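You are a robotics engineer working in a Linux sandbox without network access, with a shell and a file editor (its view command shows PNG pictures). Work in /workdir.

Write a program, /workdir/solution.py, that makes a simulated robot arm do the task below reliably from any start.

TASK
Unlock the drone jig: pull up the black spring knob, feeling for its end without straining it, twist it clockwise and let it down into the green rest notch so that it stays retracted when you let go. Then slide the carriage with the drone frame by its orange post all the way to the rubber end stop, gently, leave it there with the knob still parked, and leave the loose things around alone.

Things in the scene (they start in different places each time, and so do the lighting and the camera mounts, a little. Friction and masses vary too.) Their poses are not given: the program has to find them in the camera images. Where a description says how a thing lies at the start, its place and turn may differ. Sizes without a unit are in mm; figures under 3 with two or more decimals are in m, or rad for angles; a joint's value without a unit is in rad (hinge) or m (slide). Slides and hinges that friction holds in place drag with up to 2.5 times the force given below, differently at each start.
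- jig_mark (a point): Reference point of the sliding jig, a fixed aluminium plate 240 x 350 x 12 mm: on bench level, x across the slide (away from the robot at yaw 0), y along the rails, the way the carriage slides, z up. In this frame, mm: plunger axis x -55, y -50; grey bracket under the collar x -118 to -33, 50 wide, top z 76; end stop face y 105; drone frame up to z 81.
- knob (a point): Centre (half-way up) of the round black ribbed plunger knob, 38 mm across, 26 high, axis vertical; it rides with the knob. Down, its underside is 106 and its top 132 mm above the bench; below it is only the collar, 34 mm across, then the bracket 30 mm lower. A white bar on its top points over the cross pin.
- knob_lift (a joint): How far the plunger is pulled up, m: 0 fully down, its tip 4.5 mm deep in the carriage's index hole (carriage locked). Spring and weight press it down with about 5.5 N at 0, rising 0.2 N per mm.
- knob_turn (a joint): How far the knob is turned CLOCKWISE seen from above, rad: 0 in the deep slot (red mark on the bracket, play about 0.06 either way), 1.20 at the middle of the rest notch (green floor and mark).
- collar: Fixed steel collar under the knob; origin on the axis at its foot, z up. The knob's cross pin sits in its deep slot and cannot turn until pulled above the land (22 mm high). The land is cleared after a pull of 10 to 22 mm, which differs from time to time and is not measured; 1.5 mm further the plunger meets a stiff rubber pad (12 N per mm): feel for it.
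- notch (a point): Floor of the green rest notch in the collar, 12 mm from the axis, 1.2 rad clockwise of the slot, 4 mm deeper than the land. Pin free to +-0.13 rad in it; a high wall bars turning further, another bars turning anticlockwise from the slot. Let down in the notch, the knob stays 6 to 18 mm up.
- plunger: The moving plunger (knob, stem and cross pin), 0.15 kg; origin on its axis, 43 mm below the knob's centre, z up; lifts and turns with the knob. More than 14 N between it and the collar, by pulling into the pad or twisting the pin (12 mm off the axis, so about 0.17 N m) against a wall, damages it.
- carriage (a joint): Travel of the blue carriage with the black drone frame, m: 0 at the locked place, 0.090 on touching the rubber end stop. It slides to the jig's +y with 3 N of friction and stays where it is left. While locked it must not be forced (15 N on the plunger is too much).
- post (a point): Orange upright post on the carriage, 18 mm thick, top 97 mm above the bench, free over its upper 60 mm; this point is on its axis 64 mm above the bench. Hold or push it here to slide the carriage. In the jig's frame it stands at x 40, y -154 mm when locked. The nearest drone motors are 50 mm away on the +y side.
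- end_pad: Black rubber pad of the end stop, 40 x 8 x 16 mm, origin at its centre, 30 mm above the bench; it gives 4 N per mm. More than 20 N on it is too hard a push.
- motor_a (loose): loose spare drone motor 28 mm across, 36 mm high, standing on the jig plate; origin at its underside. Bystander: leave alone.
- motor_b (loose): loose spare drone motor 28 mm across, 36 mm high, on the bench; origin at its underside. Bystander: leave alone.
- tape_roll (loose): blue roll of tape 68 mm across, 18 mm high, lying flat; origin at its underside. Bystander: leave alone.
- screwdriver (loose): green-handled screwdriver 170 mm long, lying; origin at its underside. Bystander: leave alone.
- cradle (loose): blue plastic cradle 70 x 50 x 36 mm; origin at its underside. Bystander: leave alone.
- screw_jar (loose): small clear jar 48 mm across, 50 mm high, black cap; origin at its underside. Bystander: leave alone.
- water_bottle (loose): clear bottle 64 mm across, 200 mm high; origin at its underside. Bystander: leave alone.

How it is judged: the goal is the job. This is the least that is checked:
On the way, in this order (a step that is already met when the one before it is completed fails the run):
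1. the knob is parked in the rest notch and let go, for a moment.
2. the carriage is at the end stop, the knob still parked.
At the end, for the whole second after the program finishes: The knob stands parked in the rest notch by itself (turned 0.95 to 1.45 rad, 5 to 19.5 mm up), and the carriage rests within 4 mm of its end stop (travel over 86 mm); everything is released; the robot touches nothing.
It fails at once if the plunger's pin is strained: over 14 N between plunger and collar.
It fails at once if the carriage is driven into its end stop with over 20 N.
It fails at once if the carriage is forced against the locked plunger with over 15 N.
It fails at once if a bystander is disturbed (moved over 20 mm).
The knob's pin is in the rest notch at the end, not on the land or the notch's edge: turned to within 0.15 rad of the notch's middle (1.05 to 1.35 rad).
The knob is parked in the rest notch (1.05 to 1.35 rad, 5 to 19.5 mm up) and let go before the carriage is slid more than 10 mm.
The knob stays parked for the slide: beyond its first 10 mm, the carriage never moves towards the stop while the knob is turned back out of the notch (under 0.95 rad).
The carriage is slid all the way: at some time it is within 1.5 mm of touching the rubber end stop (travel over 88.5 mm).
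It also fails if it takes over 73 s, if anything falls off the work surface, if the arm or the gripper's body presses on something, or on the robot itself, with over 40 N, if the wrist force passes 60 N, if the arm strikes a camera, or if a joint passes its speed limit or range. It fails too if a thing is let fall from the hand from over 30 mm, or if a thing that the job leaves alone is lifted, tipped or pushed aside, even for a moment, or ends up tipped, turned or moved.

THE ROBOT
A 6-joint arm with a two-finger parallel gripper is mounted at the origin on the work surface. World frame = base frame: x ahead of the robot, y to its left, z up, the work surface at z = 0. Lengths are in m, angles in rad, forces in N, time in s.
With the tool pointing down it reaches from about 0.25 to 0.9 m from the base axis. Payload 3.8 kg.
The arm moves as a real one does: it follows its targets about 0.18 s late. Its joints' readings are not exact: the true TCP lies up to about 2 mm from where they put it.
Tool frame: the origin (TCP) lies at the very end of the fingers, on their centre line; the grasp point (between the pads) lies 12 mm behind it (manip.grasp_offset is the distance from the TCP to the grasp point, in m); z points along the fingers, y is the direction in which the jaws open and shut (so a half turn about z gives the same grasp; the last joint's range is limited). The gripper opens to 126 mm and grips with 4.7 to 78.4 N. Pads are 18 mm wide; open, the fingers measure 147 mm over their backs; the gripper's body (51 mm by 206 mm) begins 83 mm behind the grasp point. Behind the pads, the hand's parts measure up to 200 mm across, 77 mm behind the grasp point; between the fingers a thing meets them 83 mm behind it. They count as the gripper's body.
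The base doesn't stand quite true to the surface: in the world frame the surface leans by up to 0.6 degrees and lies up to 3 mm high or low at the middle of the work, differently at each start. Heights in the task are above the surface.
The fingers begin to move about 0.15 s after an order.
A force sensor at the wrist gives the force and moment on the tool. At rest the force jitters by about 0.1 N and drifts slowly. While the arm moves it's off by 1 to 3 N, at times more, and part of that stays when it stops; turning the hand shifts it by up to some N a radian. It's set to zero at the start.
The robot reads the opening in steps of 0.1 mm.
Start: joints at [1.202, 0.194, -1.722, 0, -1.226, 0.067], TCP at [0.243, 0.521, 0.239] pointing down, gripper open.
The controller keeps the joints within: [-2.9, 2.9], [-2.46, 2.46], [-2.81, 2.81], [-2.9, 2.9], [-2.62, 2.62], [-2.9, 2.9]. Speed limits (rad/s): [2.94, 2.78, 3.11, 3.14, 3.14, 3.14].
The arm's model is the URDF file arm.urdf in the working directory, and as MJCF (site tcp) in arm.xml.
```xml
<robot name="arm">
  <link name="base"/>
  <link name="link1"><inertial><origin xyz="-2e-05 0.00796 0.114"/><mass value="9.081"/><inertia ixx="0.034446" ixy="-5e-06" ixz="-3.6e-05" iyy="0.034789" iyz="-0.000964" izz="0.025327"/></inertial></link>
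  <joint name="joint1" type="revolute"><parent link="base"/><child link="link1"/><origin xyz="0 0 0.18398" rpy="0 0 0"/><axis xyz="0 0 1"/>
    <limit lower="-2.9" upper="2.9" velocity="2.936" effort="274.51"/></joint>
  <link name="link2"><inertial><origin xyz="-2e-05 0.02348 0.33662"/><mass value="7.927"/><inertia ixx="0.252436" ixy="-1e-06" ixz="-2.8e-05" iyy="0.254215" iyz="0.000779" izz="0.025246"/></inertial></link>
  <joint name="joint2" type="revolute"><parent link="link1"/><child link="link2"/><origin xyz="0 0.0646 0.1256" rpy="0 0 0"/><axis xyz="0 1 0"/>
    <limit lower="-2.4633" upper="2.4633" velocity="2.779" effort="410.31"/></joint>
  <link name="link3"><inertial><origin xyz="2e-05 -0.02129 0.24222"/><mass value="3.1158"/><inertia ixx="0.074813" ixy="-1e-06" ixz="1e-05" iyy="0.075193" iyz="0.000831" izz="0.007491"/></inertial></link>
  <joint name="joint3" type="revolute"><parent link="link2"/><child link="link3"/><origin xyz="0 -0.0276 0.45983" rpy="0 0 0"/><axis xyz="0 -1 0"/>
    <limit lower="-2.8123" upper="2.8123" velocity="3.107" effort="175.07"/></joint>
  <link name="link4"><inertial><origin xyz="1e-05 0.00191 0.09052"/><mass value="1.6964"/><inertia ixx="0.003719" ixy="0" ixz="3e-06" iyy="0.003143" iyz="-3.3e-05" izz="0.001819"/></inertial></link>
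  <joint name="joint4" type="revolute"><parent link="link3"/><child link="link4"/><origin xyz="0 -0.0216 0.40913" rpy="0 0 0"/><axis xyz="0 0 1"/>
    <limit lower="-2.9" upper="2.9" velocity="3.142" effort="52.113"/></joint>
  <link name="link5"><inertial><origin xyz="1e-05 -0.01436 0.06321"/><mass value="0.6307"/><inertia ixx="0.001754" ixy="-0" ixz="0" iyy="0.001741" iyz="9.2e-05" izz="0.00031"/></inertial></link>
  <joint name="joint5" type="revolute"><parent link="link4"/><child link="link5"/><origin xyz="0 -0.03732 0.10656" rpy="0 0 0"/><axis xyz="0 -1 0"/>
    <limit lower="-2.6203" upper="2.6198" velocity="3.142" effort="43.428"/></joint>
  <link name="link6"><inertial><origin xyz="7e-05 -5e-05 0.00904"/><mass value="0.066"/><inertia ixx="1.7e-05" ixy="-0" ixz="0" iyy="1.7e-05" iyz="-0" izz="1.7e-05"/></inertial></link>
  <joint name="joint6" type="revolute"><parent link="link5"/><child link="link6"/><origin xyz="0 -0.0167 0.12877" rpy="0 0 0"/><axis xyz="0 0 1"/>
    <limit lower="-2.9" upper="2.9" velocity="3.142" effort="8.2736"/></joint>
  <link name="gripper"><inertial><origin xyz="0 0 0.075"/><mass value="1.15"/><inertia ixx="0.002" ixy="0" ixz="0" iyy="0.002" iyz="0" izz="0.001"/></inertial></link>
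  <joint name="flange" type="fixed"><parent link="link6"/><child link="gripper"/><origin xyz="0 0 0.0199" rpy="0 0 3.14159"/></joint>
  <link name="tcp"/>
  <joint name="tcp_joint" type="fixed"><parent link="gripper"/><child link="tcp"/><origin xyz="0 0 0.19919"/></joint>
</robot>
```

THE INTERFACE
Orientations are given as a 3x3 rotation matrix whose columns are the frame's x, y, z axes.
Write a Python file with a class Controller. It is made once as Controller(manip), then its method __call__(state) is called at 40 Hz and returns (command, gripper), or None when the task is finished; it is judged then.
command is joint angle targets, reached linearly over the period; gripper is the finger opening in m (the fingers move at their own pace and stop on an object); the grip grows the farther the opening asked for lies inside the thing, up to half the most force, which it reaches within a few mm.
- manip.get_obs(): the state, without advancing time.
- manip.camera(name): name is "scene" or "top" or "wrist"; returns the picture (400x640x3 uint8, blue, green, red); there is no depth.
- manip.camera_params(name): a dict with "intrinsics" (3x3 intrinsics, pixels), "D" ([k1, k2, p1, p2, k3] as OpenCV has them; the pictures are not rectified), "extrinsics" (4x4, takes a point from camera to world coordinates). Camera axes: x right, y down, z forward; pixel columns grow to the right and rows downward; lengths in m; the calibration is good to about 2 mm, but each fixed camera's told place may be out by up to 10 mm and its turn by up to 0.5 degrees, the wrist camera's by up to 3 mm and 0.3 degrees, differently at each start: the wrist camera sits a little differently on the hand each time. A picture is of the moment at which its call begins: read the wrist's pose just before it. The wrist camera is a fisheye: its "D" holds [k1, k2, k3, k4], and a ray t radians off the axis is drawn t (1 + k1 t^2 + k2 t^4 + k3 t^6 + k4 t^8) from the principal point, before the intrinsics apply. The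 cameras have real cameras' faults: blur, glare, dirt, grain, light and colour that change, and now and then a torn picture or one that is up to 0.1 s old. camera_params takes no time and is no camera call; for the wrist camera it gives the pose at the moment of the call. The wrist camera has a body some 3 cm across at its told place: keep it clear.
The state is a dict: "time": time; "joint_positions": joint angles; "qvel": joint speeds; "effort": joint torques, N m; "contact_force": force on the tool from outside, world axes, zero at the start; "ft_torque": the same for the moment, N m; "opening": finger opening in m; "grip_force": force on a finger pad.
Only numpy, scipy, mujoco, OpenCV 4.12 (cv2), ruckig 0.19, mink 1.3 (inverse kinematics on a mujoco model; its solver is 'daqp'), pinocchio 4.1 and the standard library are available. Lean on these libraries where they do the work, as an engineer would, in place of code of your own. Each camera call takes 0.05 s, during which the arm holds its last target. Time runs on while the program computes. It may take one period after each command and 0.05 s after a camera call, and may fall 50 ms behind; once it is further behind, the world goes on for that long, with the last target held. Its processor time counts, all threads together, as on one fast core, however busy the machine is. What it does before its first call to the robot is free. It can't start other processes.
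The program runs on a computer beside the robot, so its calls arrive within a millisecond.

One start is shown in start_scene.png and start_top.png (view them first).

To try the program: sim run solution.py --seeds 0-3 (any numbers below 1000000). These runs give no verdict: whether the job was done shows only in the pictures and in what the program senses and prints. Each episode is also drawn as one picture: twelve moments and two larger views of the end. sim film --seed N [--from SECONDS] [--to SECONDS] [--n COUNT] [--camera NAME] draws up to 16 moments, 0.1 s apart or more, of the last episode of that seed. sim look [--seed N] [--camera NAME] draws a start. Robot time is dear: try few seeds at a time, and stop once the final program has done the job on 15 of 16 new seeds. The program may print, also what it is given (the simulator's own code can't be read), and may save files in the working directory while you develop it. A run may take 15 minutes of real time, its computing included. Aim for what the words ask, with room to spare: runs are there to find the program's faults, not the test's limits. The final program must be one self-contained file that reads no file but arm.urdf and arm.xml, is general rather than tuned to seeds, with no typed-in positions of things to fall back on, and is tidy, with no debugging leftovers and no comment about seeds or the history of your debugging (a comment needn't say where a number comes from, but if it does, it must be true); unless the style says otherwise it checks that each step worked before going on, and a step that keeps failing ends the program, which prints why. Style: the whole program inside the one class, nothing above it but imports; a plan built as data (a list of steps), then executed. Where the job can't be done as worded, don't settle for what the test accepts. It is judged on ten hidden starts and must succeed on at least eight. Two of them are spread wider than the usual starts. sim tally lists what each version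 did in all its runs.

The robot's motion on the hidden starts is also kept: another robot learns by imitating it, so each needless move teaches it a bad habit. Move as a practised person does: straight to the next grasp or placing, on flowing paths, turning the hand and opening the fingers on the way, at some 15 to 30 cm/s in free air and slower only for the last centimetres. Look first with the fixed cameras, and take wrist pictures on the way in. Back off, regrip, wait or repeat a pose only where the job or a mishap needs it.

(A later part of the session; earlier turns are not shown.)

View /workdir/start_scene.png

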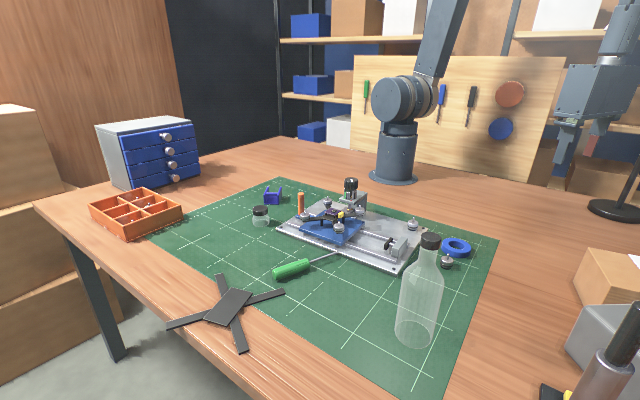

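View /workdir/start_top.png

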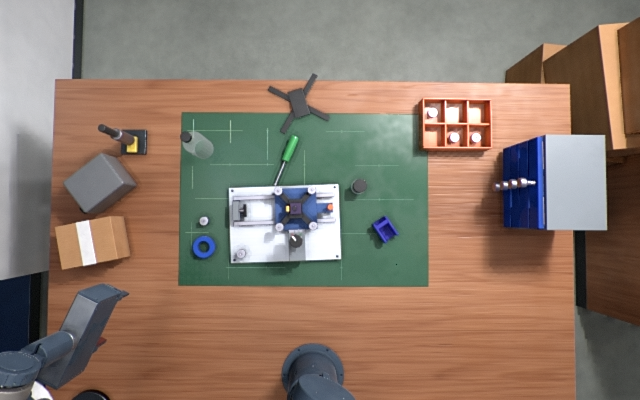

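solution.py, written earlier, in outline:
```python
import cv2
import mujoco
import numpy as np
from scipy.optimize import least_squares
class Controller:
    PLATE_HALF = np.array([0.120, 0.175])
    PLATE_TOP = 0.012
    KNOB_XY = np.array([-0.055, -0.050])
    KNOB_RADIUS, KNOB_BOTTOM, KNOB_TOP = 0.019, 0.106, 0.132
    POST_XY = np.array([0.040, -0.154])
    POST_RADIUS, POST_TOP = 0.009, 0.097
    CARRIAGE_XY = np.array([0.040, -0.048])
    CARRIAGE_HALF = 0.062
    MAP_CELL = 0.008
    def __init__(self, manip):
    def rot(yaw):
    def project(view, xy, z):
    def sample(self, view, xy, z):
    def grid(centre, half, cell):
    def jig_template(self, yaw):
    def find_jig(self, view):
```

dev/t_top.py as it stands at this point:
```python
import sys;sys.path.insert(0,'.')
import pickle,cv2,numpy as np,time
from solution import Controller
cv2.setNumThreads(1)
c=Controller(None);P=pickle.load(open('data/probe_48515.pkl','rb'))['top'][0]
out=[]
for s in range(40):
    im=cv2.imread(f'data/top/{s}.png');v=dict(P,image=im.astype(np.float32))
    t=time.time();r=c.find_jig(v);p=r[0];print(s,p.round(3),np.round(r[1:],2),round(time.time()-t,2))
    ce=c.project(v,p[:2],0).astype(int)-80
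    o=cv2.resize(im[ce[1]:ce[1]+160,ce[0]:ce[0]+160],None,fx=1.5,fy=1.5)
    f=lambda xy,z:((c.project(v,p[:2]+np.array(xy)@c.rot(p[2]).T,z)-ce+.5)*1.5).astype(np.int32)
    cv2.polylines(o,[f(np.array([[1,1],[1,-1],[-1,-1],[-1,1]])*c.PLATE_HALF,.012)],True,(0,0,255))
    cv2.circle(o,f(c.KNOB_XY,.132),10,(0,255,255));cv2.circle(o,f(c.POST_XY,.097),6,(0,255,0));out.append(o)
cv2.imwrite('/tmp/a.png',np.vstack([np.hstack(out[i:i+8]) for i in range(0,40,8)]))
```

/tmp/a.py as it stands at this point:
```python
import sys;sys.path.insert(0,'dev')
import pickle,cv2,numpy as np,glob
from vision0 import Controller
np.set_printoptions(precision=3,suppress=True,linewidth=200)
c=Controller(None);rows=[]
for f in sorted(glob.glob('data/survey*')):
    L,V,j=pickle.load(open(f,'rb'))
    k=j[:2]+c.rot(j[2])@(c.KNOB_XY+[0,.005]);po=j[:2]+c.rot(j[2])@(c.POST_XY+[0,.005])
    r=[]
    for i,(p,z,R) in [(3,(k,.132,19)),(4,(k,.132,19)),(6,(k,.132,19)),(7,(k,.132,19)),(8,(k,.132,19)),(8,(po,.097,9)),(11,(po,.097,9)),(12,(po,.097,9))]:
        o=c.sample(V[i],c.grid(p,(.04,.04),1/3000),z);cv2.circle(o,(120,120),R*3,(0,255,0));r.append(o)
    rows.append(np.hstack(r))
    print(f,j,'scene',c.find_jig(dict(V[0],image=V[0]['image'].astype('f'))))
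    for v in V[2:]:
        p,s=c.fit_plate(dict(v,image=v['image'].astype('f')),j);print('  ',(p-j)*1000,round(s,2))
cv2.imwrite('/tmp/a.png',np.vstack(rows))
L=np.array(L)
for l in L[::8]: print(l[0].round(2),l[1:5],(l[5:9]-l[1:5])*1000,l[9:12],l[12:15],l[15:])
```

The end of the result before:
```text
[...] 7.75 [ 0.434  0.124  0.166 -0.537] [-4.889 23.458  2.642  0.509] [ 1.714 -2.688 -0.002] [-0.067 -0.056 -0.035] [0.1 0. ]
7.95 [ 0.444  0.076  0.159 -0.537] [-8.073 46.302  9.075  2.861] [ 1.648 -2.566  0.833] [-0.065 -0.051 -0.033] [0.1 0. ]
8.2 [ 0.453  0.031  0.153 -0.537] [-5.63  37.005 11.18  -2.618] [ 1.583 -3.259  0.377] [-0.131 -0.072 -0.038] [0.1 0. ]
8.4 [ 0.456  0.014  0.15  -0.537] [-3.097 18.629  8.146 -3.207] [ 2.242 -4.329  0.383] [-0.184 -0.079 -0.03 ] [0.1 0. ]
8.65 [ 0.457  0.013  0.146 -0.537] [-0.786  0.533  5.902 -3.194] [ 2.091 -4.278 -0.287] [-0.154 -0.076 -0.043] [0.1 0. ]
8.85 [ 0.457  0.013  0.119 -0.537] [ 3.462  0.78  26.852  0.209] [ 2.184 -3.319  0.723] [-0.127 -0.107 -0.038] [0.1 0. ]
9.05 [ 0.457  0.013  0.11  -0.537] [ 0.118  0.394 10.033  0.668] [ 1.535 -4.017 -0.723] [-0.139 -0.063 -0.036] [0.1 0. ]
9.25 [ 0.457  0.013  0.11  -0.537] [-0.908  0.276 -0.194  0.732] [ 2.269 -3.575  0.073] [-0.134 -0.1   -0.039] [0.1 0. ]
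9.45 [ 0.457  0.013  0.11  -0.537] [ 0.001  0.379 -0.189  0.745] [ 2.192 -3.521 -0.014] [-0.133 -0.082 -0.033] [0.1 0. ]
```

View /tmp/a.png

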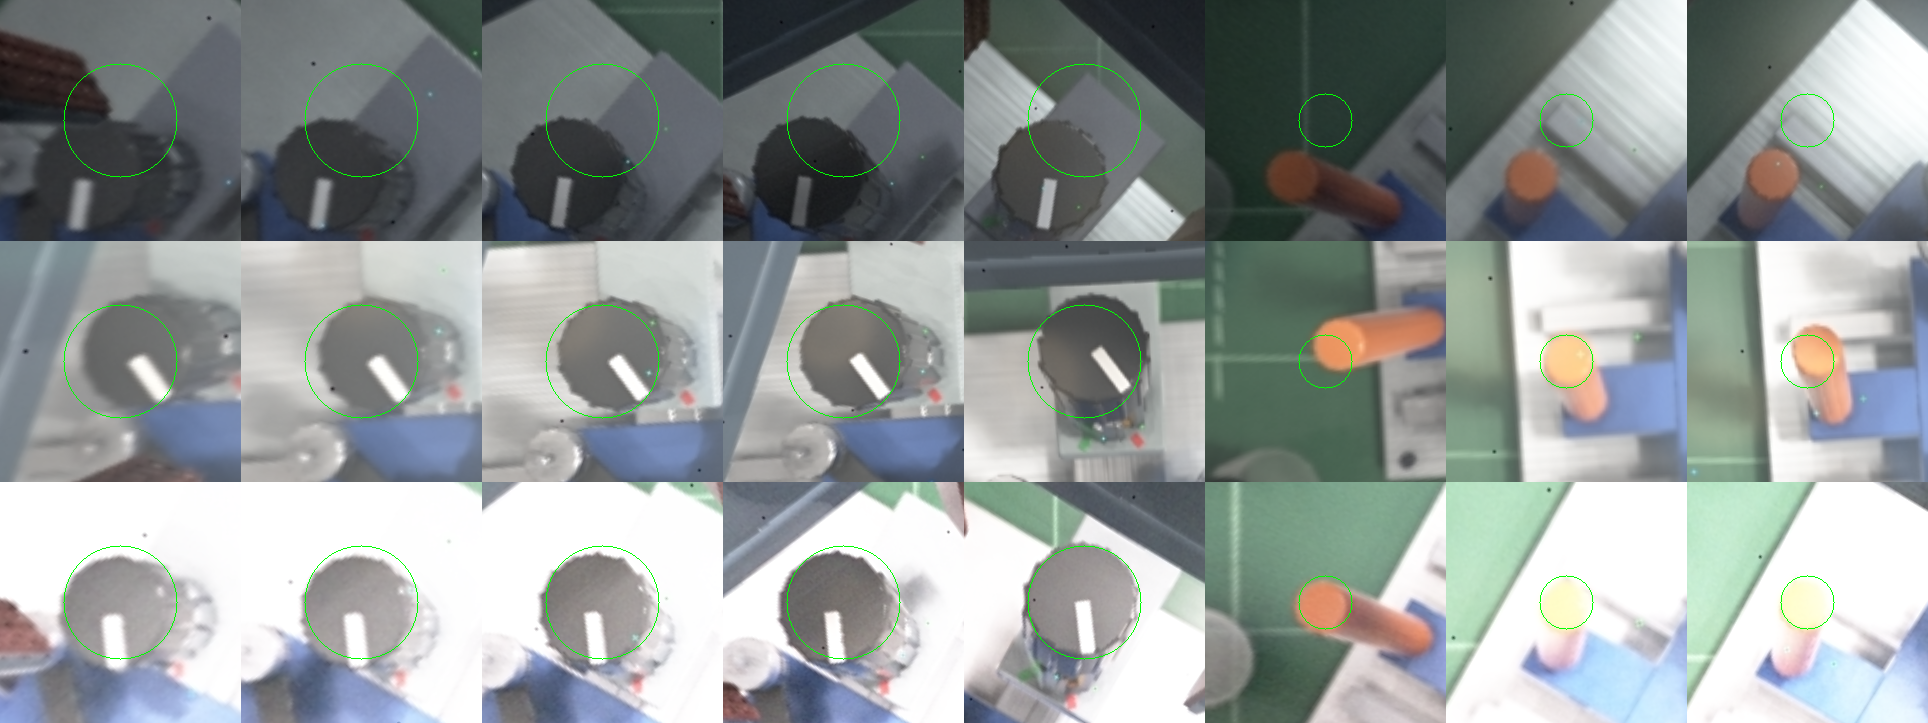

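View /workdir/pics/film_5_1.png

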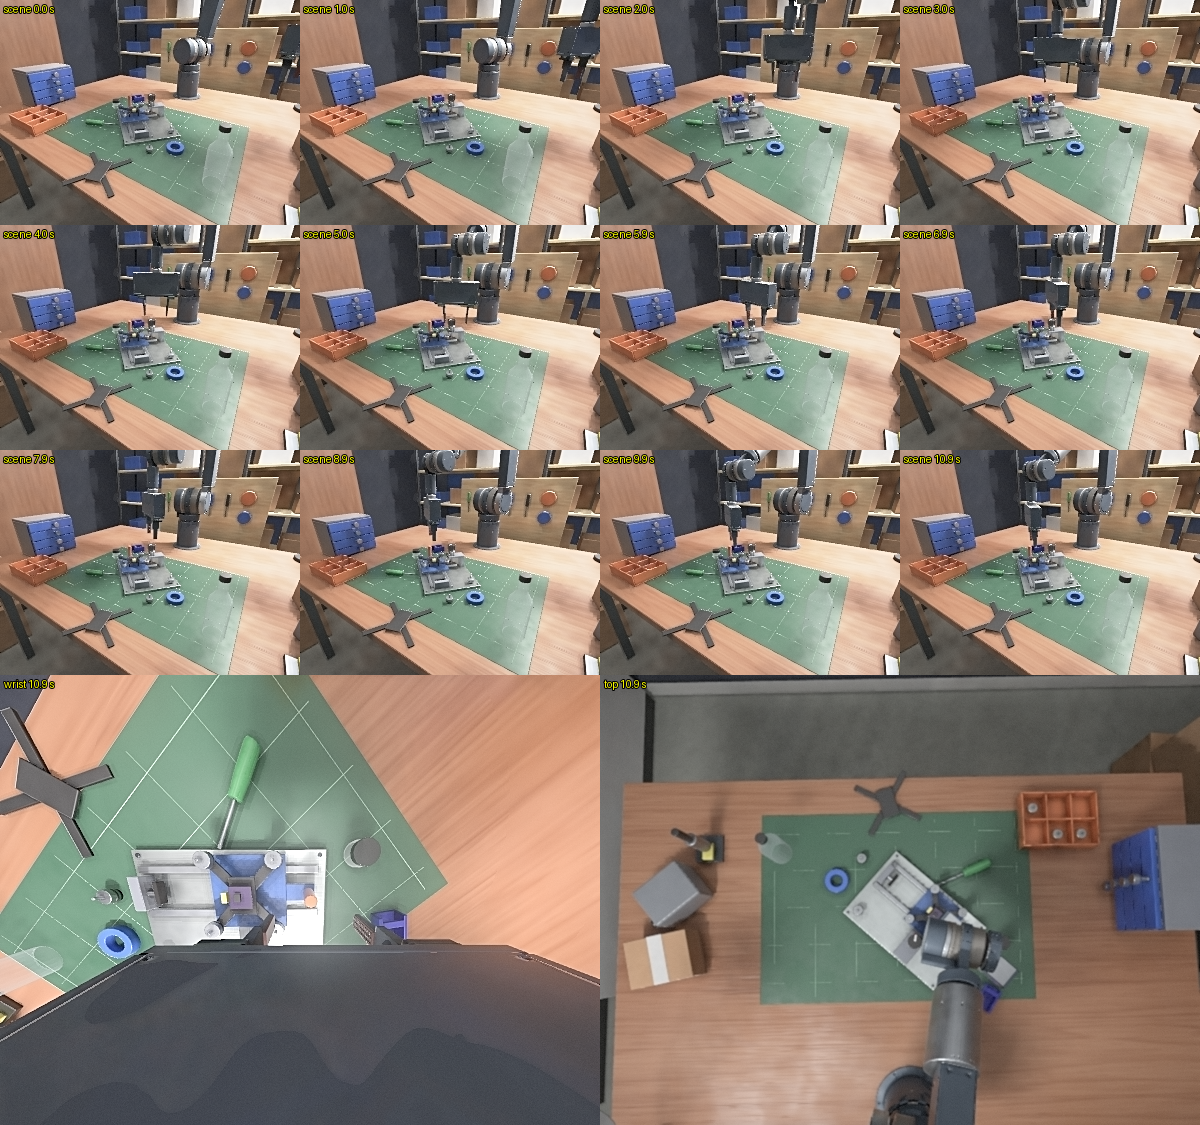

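```bash
cd /workdir; cat > solution.py <<'E'
import cv2
import mujoco
import numpy as np
import ruckig
from scipy.optimize import least_squares


class Controller:
    """Parks the drone jig's spring knob in its rest notch, then slides the carriage to its end stop.

    The hand always points down, so its pose is (x, y, z, yaw). Motion is a sum of overlapping smooth
    strokes. Each step of the plan is a generator that yields once per control period and returns None
    if it worked, or else the reason why not. Units are m, rad, N and s.
    """

    PERIOD = 0.025
    ARM_LAG = 0.18

    # The jig, in its own frame.
    PLATE_XY, PLATE_HALF, PLATE_TOP = np.array([0.0, -0.005]), np.array([0.120, 0.175]), 0.012
    CARRIAGE_XY, CARRIAGE_HALF, TRAVEL = np.array([0.040, -0.043]), 0.062, 0.090
    KNOB_XY, KNOB_WIDTH, KNOB_TOP = np.array([-0.055, -0.050]), 0.038, 0.132
    POST_XY, POST_WIDTH = np.array([0.040, -0.154]), 0.018
    SLOT_YAW, NOTCH_TURN, NOTCH_DEPTH = 0.6, 1.2, 0.004
    SHORTEST_PULL, LONGEST_PULL, SPRING_RATE = 0.0115, 0.0235, 200.0

    # Heights of the fingertips and openings of the jaws.
    OVER_KNOB_Z, KNOB_GRIP_Z, POST_GRIP_Z, CLEAR_Z = 0.175, 0.110, 0.062, 0.125
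    KNOB_OPENING, POST_OPENING = 0.066, 0.046

    MAP_CELL, KNOB_CELL = 0.008, 0.0006
    TRIES = 3

    def __init__(self, manip):
        self.manip = manip
        self.model = mujoco.MjModel.from_xml_path("arm.xml")
        self.data = mujoco.MjData(self.model)
        cv2.setNumThreads(1)
        self.templates = [(yaw, self.jig_template(yaw)) for yaw in np.radians(np.arange(-180, 180, 6))]

        self.sense(manip.get_obs())
        self.joints = np.array(self.state["joint_positions"])
        self.target = self.hand.copy()
        self.opening = self.state["opening"]
        self.pending = np.zeros((0, 4))

        self.knob_xy = self.jig_yaw = None
        self.grasp = self.free_force = self.pulled_z = None

        # Each step: name, action, and the step to take up again if it fails.
        plan = [
            ("find the jig", self.locate_jig, "find the jig"),
            ("reach the knob", self.reach_knob, "reach the knob"),
            ("grip the knob", self.grip_knob, "reach the knob"),
            ("pull the knob up", self.pull_knob, "pull the knob up"),
            ("twist the knob", self.twist_knob, "pull the knob up"),
            ("let the knob down", self.lower_knob, "pull the knob up"),
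            ("let go of the knob", self.release_knob, "grip the knob"),
            ("reach the post", self.reach_post, "reach the post"),
            ("grip the post", self.grip_post, "grip the post"),
            ("slide the carriage", self.slide_carriage, "slide the carriage"),
            ("let go of the post", self.release_post, "let go of the post"),
        ]
        self.run = self.execute(plan)

    def __call__(self, state):
        self.sense(state)
        try:
            next(self.run)
        except StopIteration:
            return None
        self.target += self.pending[:1].sum(0)
        self.pending = self.pending[1:]
        self.joints = self.inverse_kinematics(self.target, self.joints)
        return self.joints, self.opening

    def execute(self, plan):
        names = [name for name, _, _ in plan]
        failures = dict.fromkeys(names, 0)
        index = 0
        while index < len(plan):
            name, action, fallback = plan[index]
            problem = yield from action()
            if problem is None:
                index += 1
                continue
            failures[name] += 1
            if failures[name] == self.TRIES:
                print(f"Giving up, could not {name}: {problem}.")
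                return
            print(f"Could not {name}: {problem}. Trying again.")
            index = names.index(fallback)
        print("Done: the knob is parked and the carriage is at its end stop.")

    # ---------------------------------------------------------------- steps

    def locate_jig(self):
        for camera, least_score in (("top", 0.62), ("scene", 0.42)):
            view = self.look(camera)
            plate, score = self.match_jig(view)
            if score > least_score:
                plate, support = self.fit_plate(view, plate)
                if support > 0.5:
                    self.jig_yaw = plate[2]
                    self.knob_xy = plate[:2] + self.rot(plate[2]) @ (self.KNOB_XY - self.PLATE_XY)
                    return None
        yield from self.pause(0.2)
        return "neither fixed camera shows it"

    def reach_knob(self):
        """Come down around the knob, turned so that the twist ends with the jaws along the rails."""
        self.opening = self.KNOB_OPENING
        self.move_to(self.knob_pose(self.OVER_KNOB_Z), 0.28)
        yield from self.follow(until_left=0.15)
        if not (yield from self.sight_knob(0.045)):
            return "the wrist camera does not show the knob"
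        self.move_to(self.knob_pose(self.OVER_KNOB_Z), 0.15)
        self.move_to(self.knob_pose(self.KNOB_GRIP_Z), 0.10, accel=0.3)
        if not (yield from self.follow_guarded()):
            return "the fingers met something on the way down"
        if (yield from self.sight_knob(0.012)):
            self.move_to(self.knob_pose(self.KNOB_GRIP_Z), 0.05)
        return None

    def grip_knob(self):
        return (yield from self.grip(self.KNOB_WIDTH, 0.004))

    def pull_knob(self):
        """Lift briskly as far as the rubber pad cannot be, then creep until the load rises."""
        up = np.array([0.0, 0.0, 1.0])
        lifted = self.target[2] - self.grasp[2]
        touch = yield from self.feel(
            up, free=self.SHORTEST_PULL - 0.002 - lifted, farthest=self.LONGEST_PULL + 0.003 - lifted,
            speed=0.02, creep=0.004, rise=2.0, spring=self.SPRING_RATE)
        if touch is None:
            return "its end was not felt"
        self.pulled_z = self.target[2] = touch[2] - 0.0005
        if self.pulled_z - self.grasp[2] < self.SHORTEST_PULL - 0.002:
            return "it stuck before the pin could clear the land"
        return None

    def twist_knob(self):
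        yield from self.pause(0.1, self.give_way)
        rest = self.torque
        self.stroke([0, 0, 0, self.grasp[3] - self.NOTCH_TURN - self.target[3]], 0.9, accel=2.0)
        while len(self.pending) or abs(self.hand[3] - self.target[3]) > 0.03:
            self.give_way()
            if self.torque - rest > 0.13:
                self.halt()
                return "the pin met a wall"
            yield
        return None

    def lower_knob(self):
        down = np.array([0.0, 0.0, -1.0])
        touch = yield from self.feel(
            down, free=0.003, farthest=self.NOTCH_DEPTH + 0.005,
            speed=0.01, creep=0.005, rise=3.0, spring=self.SPRING_RATE)
        if touch is None:
            return "the pin did not come to rest"
        self.target[2] = touch[2]
        if self.pulled_z - touch[2] < 0.7 * self.NOTCH_DEPTH:
            return "the pin rests on the land"
        return None

    def release_knob(self):
        self.knob_xy = self.hand[:2].copy()
        if not (yield from self.release(self.KNOB_OPENING)):
            return "the jaws did not open"
        view = self.look("wrist")
        self.match_knob(view, self.knob_xy, self.KNOB_TOP + self.hand[2] - self.grasp[2], 0.008, self.jig_yaw + self.SLOT_YAW - self.NOTCH_TURN)
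        return None

    def reach_post(self):
        """Slip off the knob sideways, swing over the drone and come down around the post."""
        turn = self.rot(self.jig_yaw)
        post = self.knob_xy + turn @ (self.POST_XY - self.KNOB_XY)
        across = turn[:, 0]
        self.stroke([*across * (across @ (post - self.target[:2])), 0, 0], 0.2)
        while across @ (self.target[:2] - self.knob_xy) < 0.015:
            yield
        self.move_to([*post, self.CLEAR_Z, self.jig_yaw], 0.2)
        yield from self.follow(until_left=0.3)
        self.opening = self.POST_OPENING
        self.move_to([*post, self.POST_GRIP_Z, self.jig_yaw], 0.12, accel=0.4)
        if not (yield from self.follow_guarded()):
            return "the fingers met something on the way down"
        return None

    def grip_post(self):
        return (yield from self.grip(self.POST_WIDTH, 0.003))

    def slide_carriage(self):
        along = np.append(self.rot(self.jig_yaw)[:, 1], 0.0)
        left = self.TRAVEL - along @ (self.target - self.grasp)[:3]
        touch = yield from self.feel(
            along, free=left - 0.007, farthest=left + 0.008, speed=0.08, creep=0.006, rise=3.0)
        if touch is None:
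            return "the end stop was not felt"
        self.target[:3] = touch
        if along @ (touch - self.grasp[:3]) < self.TRAVEL - 0.004:
            return "it stuck short of the end stop"
        return None

    def release_post(self):
        if not (yield from self.release(self.POST_OPENING)):
            return "the jaws did not open"
        self.move_to([*self.target[:2], self.CLEAR_Z, self.target[3]], 0.18)
        yield from self.follow()
        yield from self.pause(self.ARM_LAG)
        return None

    # ---------------------------------------------------------------- skills

    def knob_pose(self, z):
        return [*self.knob_xy, z, self.jig_yaw + self.NOTCH_TURN]

    def sight_knob(self, reach):
        """Correct the knob's place and the jig's yaw from the wrist camera; False if the knob is not seen."""
        for _ in range(self.TRIES):
            view = self.look("wrist")
            xy, _, score = self.match_knob(view, self.knob_xy, self.KNOB_TOP, reach, self.jig_yaw + self.SLOT_YAW)
            if score > 0.7:
                self.knob_xy = xy
                centre = xy + self.rot(self.jig_yaw) @ (self.PLATE_XY - self.KNOB_XY)
                plate, support = self.fit_plate(view, np.append(centre, self.jig_yaw))
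                if support > 0.6:
                    self.jig_yaw = plate[2]
                return True
            yield from self.pause(0.1)
        return False

    def grip(self, width, squeeze):
        """Close on a thing of the given width, letting the hand centre itself on it."""
        self.opening = width - squeeze
        untouched = [self.force]
        held = 0.0
        for _ in range(round(2.0 / self.PERIOD)):
            yield
            if self.state["opening"] > width + 0.010:
                untouched.append(self.force)
            self.free_force = np.mean(untouched[-4:], 0)
            self.give_way()
            held = held + self.PERIOD if self.state["grip_force"] > 8 else 0.0
            if held > 0.15:
                break
        self.grasp = self.target.copy()
        if not held or abs(self.state["opening"] - width) > 0.004:
            return f"the jaws stopped at {1000 * self.state['opening']:.1f} mm"
        return None

    def release(self, opening):
        self.opening = opening
        for _ in range(round(1.5 / self.PERIOD)):
            yield
            if self.state["opening"] > opening - 0.014 and self.state["grip_force"] < 1:
                return True
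        return False

    def feel(self, direction, free, farthest, speed, creep, rise, spring=0.0):
        """Move the held thing briskly for a free distance, then creep on until the resistance rises.

        Returns the hand's target at the touch, or None if nothing was met within the farthest distance.
        """
        start = self.target[:3].copy()
        if free > 0:
            brisk = free
            for _ in range(4):
                brisk = max(free - creep * self.PERIOD * len(self.profile(brisk, speed, 4 * speed)), free / 4)
            self.stroke([*direction * brisk, 0], speed, accel=4 * speed)
        lag = round(self.ARM_LAG / self.PERIOD)
        path, loads = [0.0] * lag, []
        while path[-lag] < farthest:
            self.target[:3] += direction * creep * self.PERIOD
            self.give_way(direction)
            yield
            path.append(direction @ (self.target[:3] - start))
            loads.append(-direction @ (self.force - self.free_force) - spring * path[-lag])
            if path[-lag] > free and len(loads) > 8 and np.mean(loads[-2:]) - np.median(loads[-24:-4]) > rise:
                self.pending = self.pending[:0]
                return self.target[:3] - direction * (path[-1] - path[-lag])
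        return None

    def give_way(self, except_along=np.zeros(3)):
        """Yield a little to sideways force, so that the hand follows what it holds."""
        push = (self.force - self.free_force) * [1, 1, 0]
        push -= except_along * (except_along @ push)
        size = np.linalg.norm(push)
        if size > 1.0:
            self.target[:3] += push / size * min(0.0003 * (size - 1.0), 0.008) * self.PERIOD

    # ---------------------------------------------------------------- motion

    def sense(self, state):
        self.state = state
        position, axes = self.forward_kinematics(state["joint_positions"])
        self.hand = np.append(position, np.arctan2(axes[1, 0], axes[0, 0]))
        self.force = np.array(state["contact_force"])
        self.torque = state["ft_torque"][2]

    def forward_kinematics(self, joints):
        self.data.qpos[:] = joints
        mujoco.mj_kinematics(self.model, self.data)
        tcp = self.data.site("tcp")
        return tcp.xpos.copy(), tcp.xmat.reshape(3, 3).copy()

    def inverse_kinematics(self, pose, joints):
        c, s = np.cos(pose[3]), np.sin(pose[3])
        wanted = np.array([[c, s, 0], [s, -c, 0], [0, 0, -1]])
        jacobian = np.zeros((6, 6))
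        for _ in range(3):
            position, axes = self.forward_kinematics(joints)
            mujoco.mj_comPos(self.model, self.data)
            mujoco.mj_jacSite(self.model, self.data, jacobian[:3], jacobian[3:], self.model.site("tcp").id)
            error = np.append(pose[:3] - position, np.cross(axes.T, wanted.T).sum(0) / 2)
            joints = joints + np.linalg.solve(jacobian, error)
        return np.clip(joints, *self.model.jnt_range.T)

    def profile(self, length, speed, accel):
        """Shares of a jerk-limited move, one for each control period."""
        request, curve = ruckig.InputParameter(1), ruckig.Trajectory(1)
        request.current_position, request.target_position = [0.0], [length]
        request.max_velocity, request.max_acceleration, request.max_jerk = [speed], [accel], [8 * accel]
        ruckig.Ruckig(1).calculate(request, curve)
        times = np.linspace(0, curve.duration, int(curve.duration / self.PERIOD) + 2)
        return np.diff([curve.at_time(t)[0][0] for t in times]) / length

    def stroke(self, shift, speed, accel=0.7):
        """Add a shift of the hand to the motion under way. Speed and accel are angular for a pure turn."""
        shift = np.asarray(shift, float)
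        distance, turn = np.linalg.norm(shift[:3]), abs(shift[3])
        length = max(distance, 0.2 * turn) if distance else turn
        if length < 1e-6:
            return
        steps = np.outer(self.profile(length, speed, accel), shift)
        self.pending = np.pad(self.pending, ((0, max(len(steps) - len(self.pending), 0)), (0, 0)))
        self.pending[:len(steps)] += steps

    def move_to(self, pose, speed, accel=0.7):
        self.stroke(pose - self.target - self.pending.sum(0), speed, accel)

    def halt(self):
        self.pending = self.pending[:0]
        self.target = self.hand.copy()

    def follow(self, until_left=0.0):
        while len(self.pending) * self.PERIOD > until_left:
            yield

    def follow_guarded(self):
        """See the motion under way out; halt and give False if the hand is pushed up on the way."""
        rest = self.force[2]
        for _ in range(len(self.pending) + round(0.1 / self.PERIOD)):
            yield
            if self.force[2] - rest > 8:
                self.halt()
                return False
        return True

    def pause(self, seconds, meanwhile=lambda: None):
        for _ in range(round(seconds / self.PERIOD)):
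            meanwhile()
            yield

    # ---------------------------------------------------------------- vision

    def look(self, camera):
        view = dict(self.manip.camera_params(camera))
        view["image"] = self.manip.camera(camera).astype(np.float32)
        return view

    @staticmethod
    def rot(yaw):
        c, s = np.cos(yaw), np.sin(yaw)
        return np.array([[c, -s], [s, c]])

    @staticmethod
    def grid(centre, half, cell):
        axes = [c + cell * np.arange(-round(h / cell), round(h / cell) + 1) for c, h in zip(centre, half)]
        return np.stack(np.meshgrid(*axes, indexing="ij"), -1)

    @staticmethod
    def sample(view, xy, z):
        """Colours that a view shows at a 2-D array of world points xy, all at height z."""
        pose, K, D = (np.asarray(view[key], float) for key in ("extrinsics", "intrinsics", "D"))
        points = (np.dstack([xy, np.full(xy.shape[:2], z)]) - pose[:3, 3]) @ pose[:3, :3]
        project = cv2.fisheye.projectPoints if len(D) == 4 else cv2.projectPoints
        pixels = project(points.reshape(-1, 1, 3), np.zeros(3), np.zeros(3), K, D)[0]
        pixels = pixels.reshape(xy.shape).astype(np.float32)
        return cv2.remap(view["image"], pixels, None, cv2.INTER_LINEAR, borderMode=cv2.BORDER_REPLICATE)

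    def jig_template(self, yaw):
        """The jig from above as two layers: bright metal and blue."""
        local = self.grid((0, 0), (0.216, 0.216), self.MAP_CELL) @ self.rot(yaw) + self.PLATE_XY
        plate = (abs(local - self.PLATE_XY) < self.PLATE_HALF).all(-1)
        carriage = (abs(local - self.CARRIAGE_XY) < self.CARRIAGE_HALF).all(-1)
        knob = np.linalg.norm(local - self.KNOB_XY, axis=-1) < 0.65 * self.KNOB_WIDTH
        return np.dstack([plate & ~carriage & ~knob, carriage]).astype(np.float32)

    def match_jig(self, view):
        """The plate's rough (x, y, yaw) anywhere on the bench, and the score of the match."""
        bench = self.grid((0.55, 0.0), (0.46, 0.62), self.MAP_CELL)
        colour = self.sample(view, bench, 0.02)
        b, g, r = np.moveaxis(colour, -1, 0)
        low, high = colour.min(-1), colour.max(-1)
        metal = np.clip(low / (np.percentile(low, 97) + 1), 0, 1) * np.clip((low / (high + 1) - 0.6) / 0.25, 0, 1)
        blue = np.clip(4 * (b - np.maximum(g, r)) / (b + 20), 0, 1)
        layers = np.dstack([metal, blue]).astype(np.float32)
        matches = []
        for yaw, template in self.templates:
            _, score, _, (col, row) = cv2.minMaxLoc(cv2.matchTemplate(layers, template, cv2.TM_CCOEFF_NORMED))
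            middle = len(template) // 2
            matches.append((score, *bench[row + middle, col + middle], yaw))
        score, *pose = max(matches)
        return np.array(pose), score

    def fit_plate(self, view, pose):
        """Refine the plate's (x, y, yaw) on its outline; also gives the share of the outline that fits."""
        along = np.linspace(-0.92, 0.92, 30)[:, None]
        sides = np.array([[1.0, 0], [0, 1], [-1, 0], [0, -1]])
        rim = np.vstack([(side + along * side[::-1]) * self.PLATE_HALF for side in sides])
        outward = np.repeat(sides, len(along), 0)
        lever = rim[:, 0] * outward[:, 1] - rim[:, 1] * outward[:, 0]
        for reach in (0.020, 0.008):
            turn = self.rot(pose[2]).T
            offsets = np.arange(-reach, reach, 0.0005)
            rays = pose[:2] + (rim[:, None] + offsets[:, None] * outward[:, None]) @ turn
            white = self.sample(view, rays, self.PLATE_TOP).min(-1)
            edges = offsets[np.gradient(cv2.GaussianBlur(white, (15, 1), 3), axis=1).argmin(1)]
            effect = np.column_stack([outward @ turn, lever, np.ones(len(rim))])
            fit = least_squares(lambda step: effect @ step - edges, np.zeros(4), lambda _: effect.copy(),
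                                loss="cauchy", f_scale=reach / 8)
            pose = pose + fit.x[:3]
        return pose, np.mean(abs(fit.fun) < 0.003)

    def match_knob(self, view, xy, z, reach, bar_yaw):
        """Find the knob's top, a dark disc with a white bar, near xy: its centre, the bar's yaw, a score."""
        radius = 0.016
        disc = self.grid((0, 0), (radius, radius), self.KNOB_CELL)
        mask = (np.linalg.norm(disc, axis=-1) < radius).astype(np.float32)
        middle = len(mask) // 2
        for half, turns in ((reach, (-0.2, 0.0, 0.2)), (0.003, np.linspace(-0.16, 0.16, 17))):
            area = self.grid(xy, (half + radius, half + radius), self.KNOB_CELL)
            grey = self.sample(view, area, z).mean(-1)
            mean, square = (cv2.matchTemplate(grey ** power, mask / mask.sum(), cv2.TM_CCORR) for power in (1, 2))
            contrast = np.sqrt(np.maximum(square - mean ** 2, 9.0))
            matches = []
            for yaw in bar_yaw + np.array(turns):
                inside = ((0.0085, 0.0024) - abs(disc @ self.rot(yaw) - (0.0095, 0))).min(-1)
                bar = np.clip(inside / 0.0016 + 0.5, 0, 1)
                bar = mask * (bar - bar[mask > 0].mean()) / (bar[mask > 0].std() * mask.sum())
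                scores = cv2.matchTemplate(grey, bar.astype(np.float32), cv2.TM_CCORR) / contrast
                _, score, _, (col, row) = cv2.minMaxLoc(scores)
                matches.append((score, *area[row + middle, col + middle], yaw))
            score, *xy, bar_yaw = max(matches)
        return np.array(xy), bar_yaw, score
E
cat > dev/log_tail.py <<'E'

import pickle
Base=Controller
class Controller(Base):
    def __init__(s,m):
        s.log=[];s.views=[];s.marks=[];super().__init__(m)
    def execute(s,plan):
        def wrap(n,a):
            def f():
                s.marks.append((s.state['time'],n));return (yield from a())
            return f
        return super().execute([(n,wrap(n,a),b) for n,a,b in plan])
    def look(s,c):
        v=super().look(c);s.views.append(dict(v,image=v['image'].astype(np.uint8),name=c,t=s.state['time'],hand=s.hand.copy(),opening=s.state['opening'],q=s.state['joint_positions']));return v
    def match_knob(s,v,xy,*a):
        r=super().match_knob(v,xy,*a);print('knob t=%.2f z=%.3f'%(s.state['time'],s.hand[2]),((r[0]-xy)*1000).round(1),'turn %.3f score %.2f yaw %.3f'%(s.jig_yaw+.6-r[1],r[2],s.jig_yaw));return r
    def __call__(s,st):
        r=super().__call__(st)
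        s.log.append(np.r_[st['time'],s.target,s.hand,st['contact_force'],st['ft_torque'],st['opening'],st['grip_force']])
        if r is None or len(s.log)%40==0:
            n='data/run_%d.pkl'%(s.manip.camera_params('top')['extrinsics'][0,3]*1e5)
            pickle.dump((np.array(s.log),s.views if r is None else [],s.marks,s.jig_yaw),open(n,'wb'))
            if r is None: print(n,[round(t,1) for t,_ in s.marks])
        return r
E
cat > dev/off.py <<'E'
import sys;sys.path.insert(0,'.')
import pickle,cv2,numpy as np,glob,time
from solution import Controller
np.set_printoptions(precision=2,suppress=True,linewidth=200)
class M:
    def get_obs(s): return pickle.load(open('data/probe_48515.pkl','rb'))['st']
c=Controller(M())
F=lambda v:dict(v,image=v['image'].astype('f'))
E
cat > dev/t_knob.py <<'E'
from off import *
for f in sorted(glob.glob('data/survey*')):
    L,V,j=pickle.load(open(f,'rb'));k=j[:2]+c.rot(j[2])@(c.KNOB_XY+[0,.005])
    t=time.time();print(f,c.match_jig(F(V[0])),c.match_jig(F(V[1])),time.time()-t)
    for v in V[2:12]:
        t=time.time();r=c.match_knob(F(v),k,.132,.045,j[2]+.6);t1=time.time();c.fit_plate(F(v),j);print((r[0]-k)*1000,round(r[1]-j[2],3),round(r[2],2),round(t1-t,3),round(time.time()-t1,3))
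E
python dev/t_knob.py
```

```text
data/survey_47286.pkl (array([ 0.54, -0.01, -0.73]), 0.5246484875679016) (array([ 0.51, -0.01, -0.73]), 0.8162081837654114) 0.19913172721862793
[ 21.  -25.2] 0.52 0.92 0.021 0.007
[ 19.2 -12. ] 0.56 0.97 0.016 0.005
[ 18.6 -12. ] 0.56 0.99 0.017 0.005
[ 18.6 -12. ] 0.56 0.99 0.016 0.005
[ 18.  -12.6] 0.6 0.97 0.016 0.005
[ 18.  -12.6] 0.58 0.87 0.016 0.006
[ 18.6 -11.4] 0.6 0.95 0.016 0.005
[ 18.6 -10.2] 0.56 0.98 0.016 0.005
[ 19.2 -10.2] 0.54 0.92 0.016 0.005
[ 39.  -28.8] 0.96 0.55 0.016 0.006
data/survey_47520.pkl (array([0.51, 0.06, 0.1 ]), 0.6549938917160034) (array([0.49, 0.05, 0.1 ]), 0.8193705081939697) 0.1702871322631836
[-27.6  33.6] 0.24 0.4 0.019 0.005
[-1.8  4.2] 0.6 0.95 0.016 0.005
[-1.8  3.6] 0.58 0.97 0.016 0.005
[-1.8  3. ] 0.6 0.99 0.016 0.005
[-1.8  3.6] 0.58 0.98 0.015 0.005
[-2.4  3.6] 0.56 0.98 0.016 0.005
[-4.2  3.6] 0.6 0.95 0.016 0.005
[-4.2  3. ] 0.62 0.97 0.016 0.005
[-4.8  3. ] 0.58 0.98 0.016 0.005
[-45.6  -4.8] 0.24 0.48 0.015 0.006
data/survey_48515.pkl (array([ 0.49,  0.16, -0.52]), 0.5458183288574219) (array([ 0.5 ,  0.16, -0.52]), 0.7981952428817749) 0.17509961128234863
[ 4.2 -3. ] 0.64 0.79 0.016 0.006
[ 3.6 -3. ] 0.64 0.86 0.018 0.005
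[ 3. -3.] 0.66 0.88 0.016 0.005
[ 3. -3.] 0.68 0.88 0.016 0.005
[ 2.4 -3.6] 0.68 0.92 0.015 0.005
[ 2.4 -4.2] 0.68 0.96 0.016 0.007
[-1.2 -0.6] 0.64 0.94 0.016 0.005
[-0.6 -0.6] 0.66 0.85 0.015 0.005
[-1.2  0.6] 0.68 0.71 0.016 0.006
[-46.2  25.2] 0.28 0.54 0.016 0.006
```

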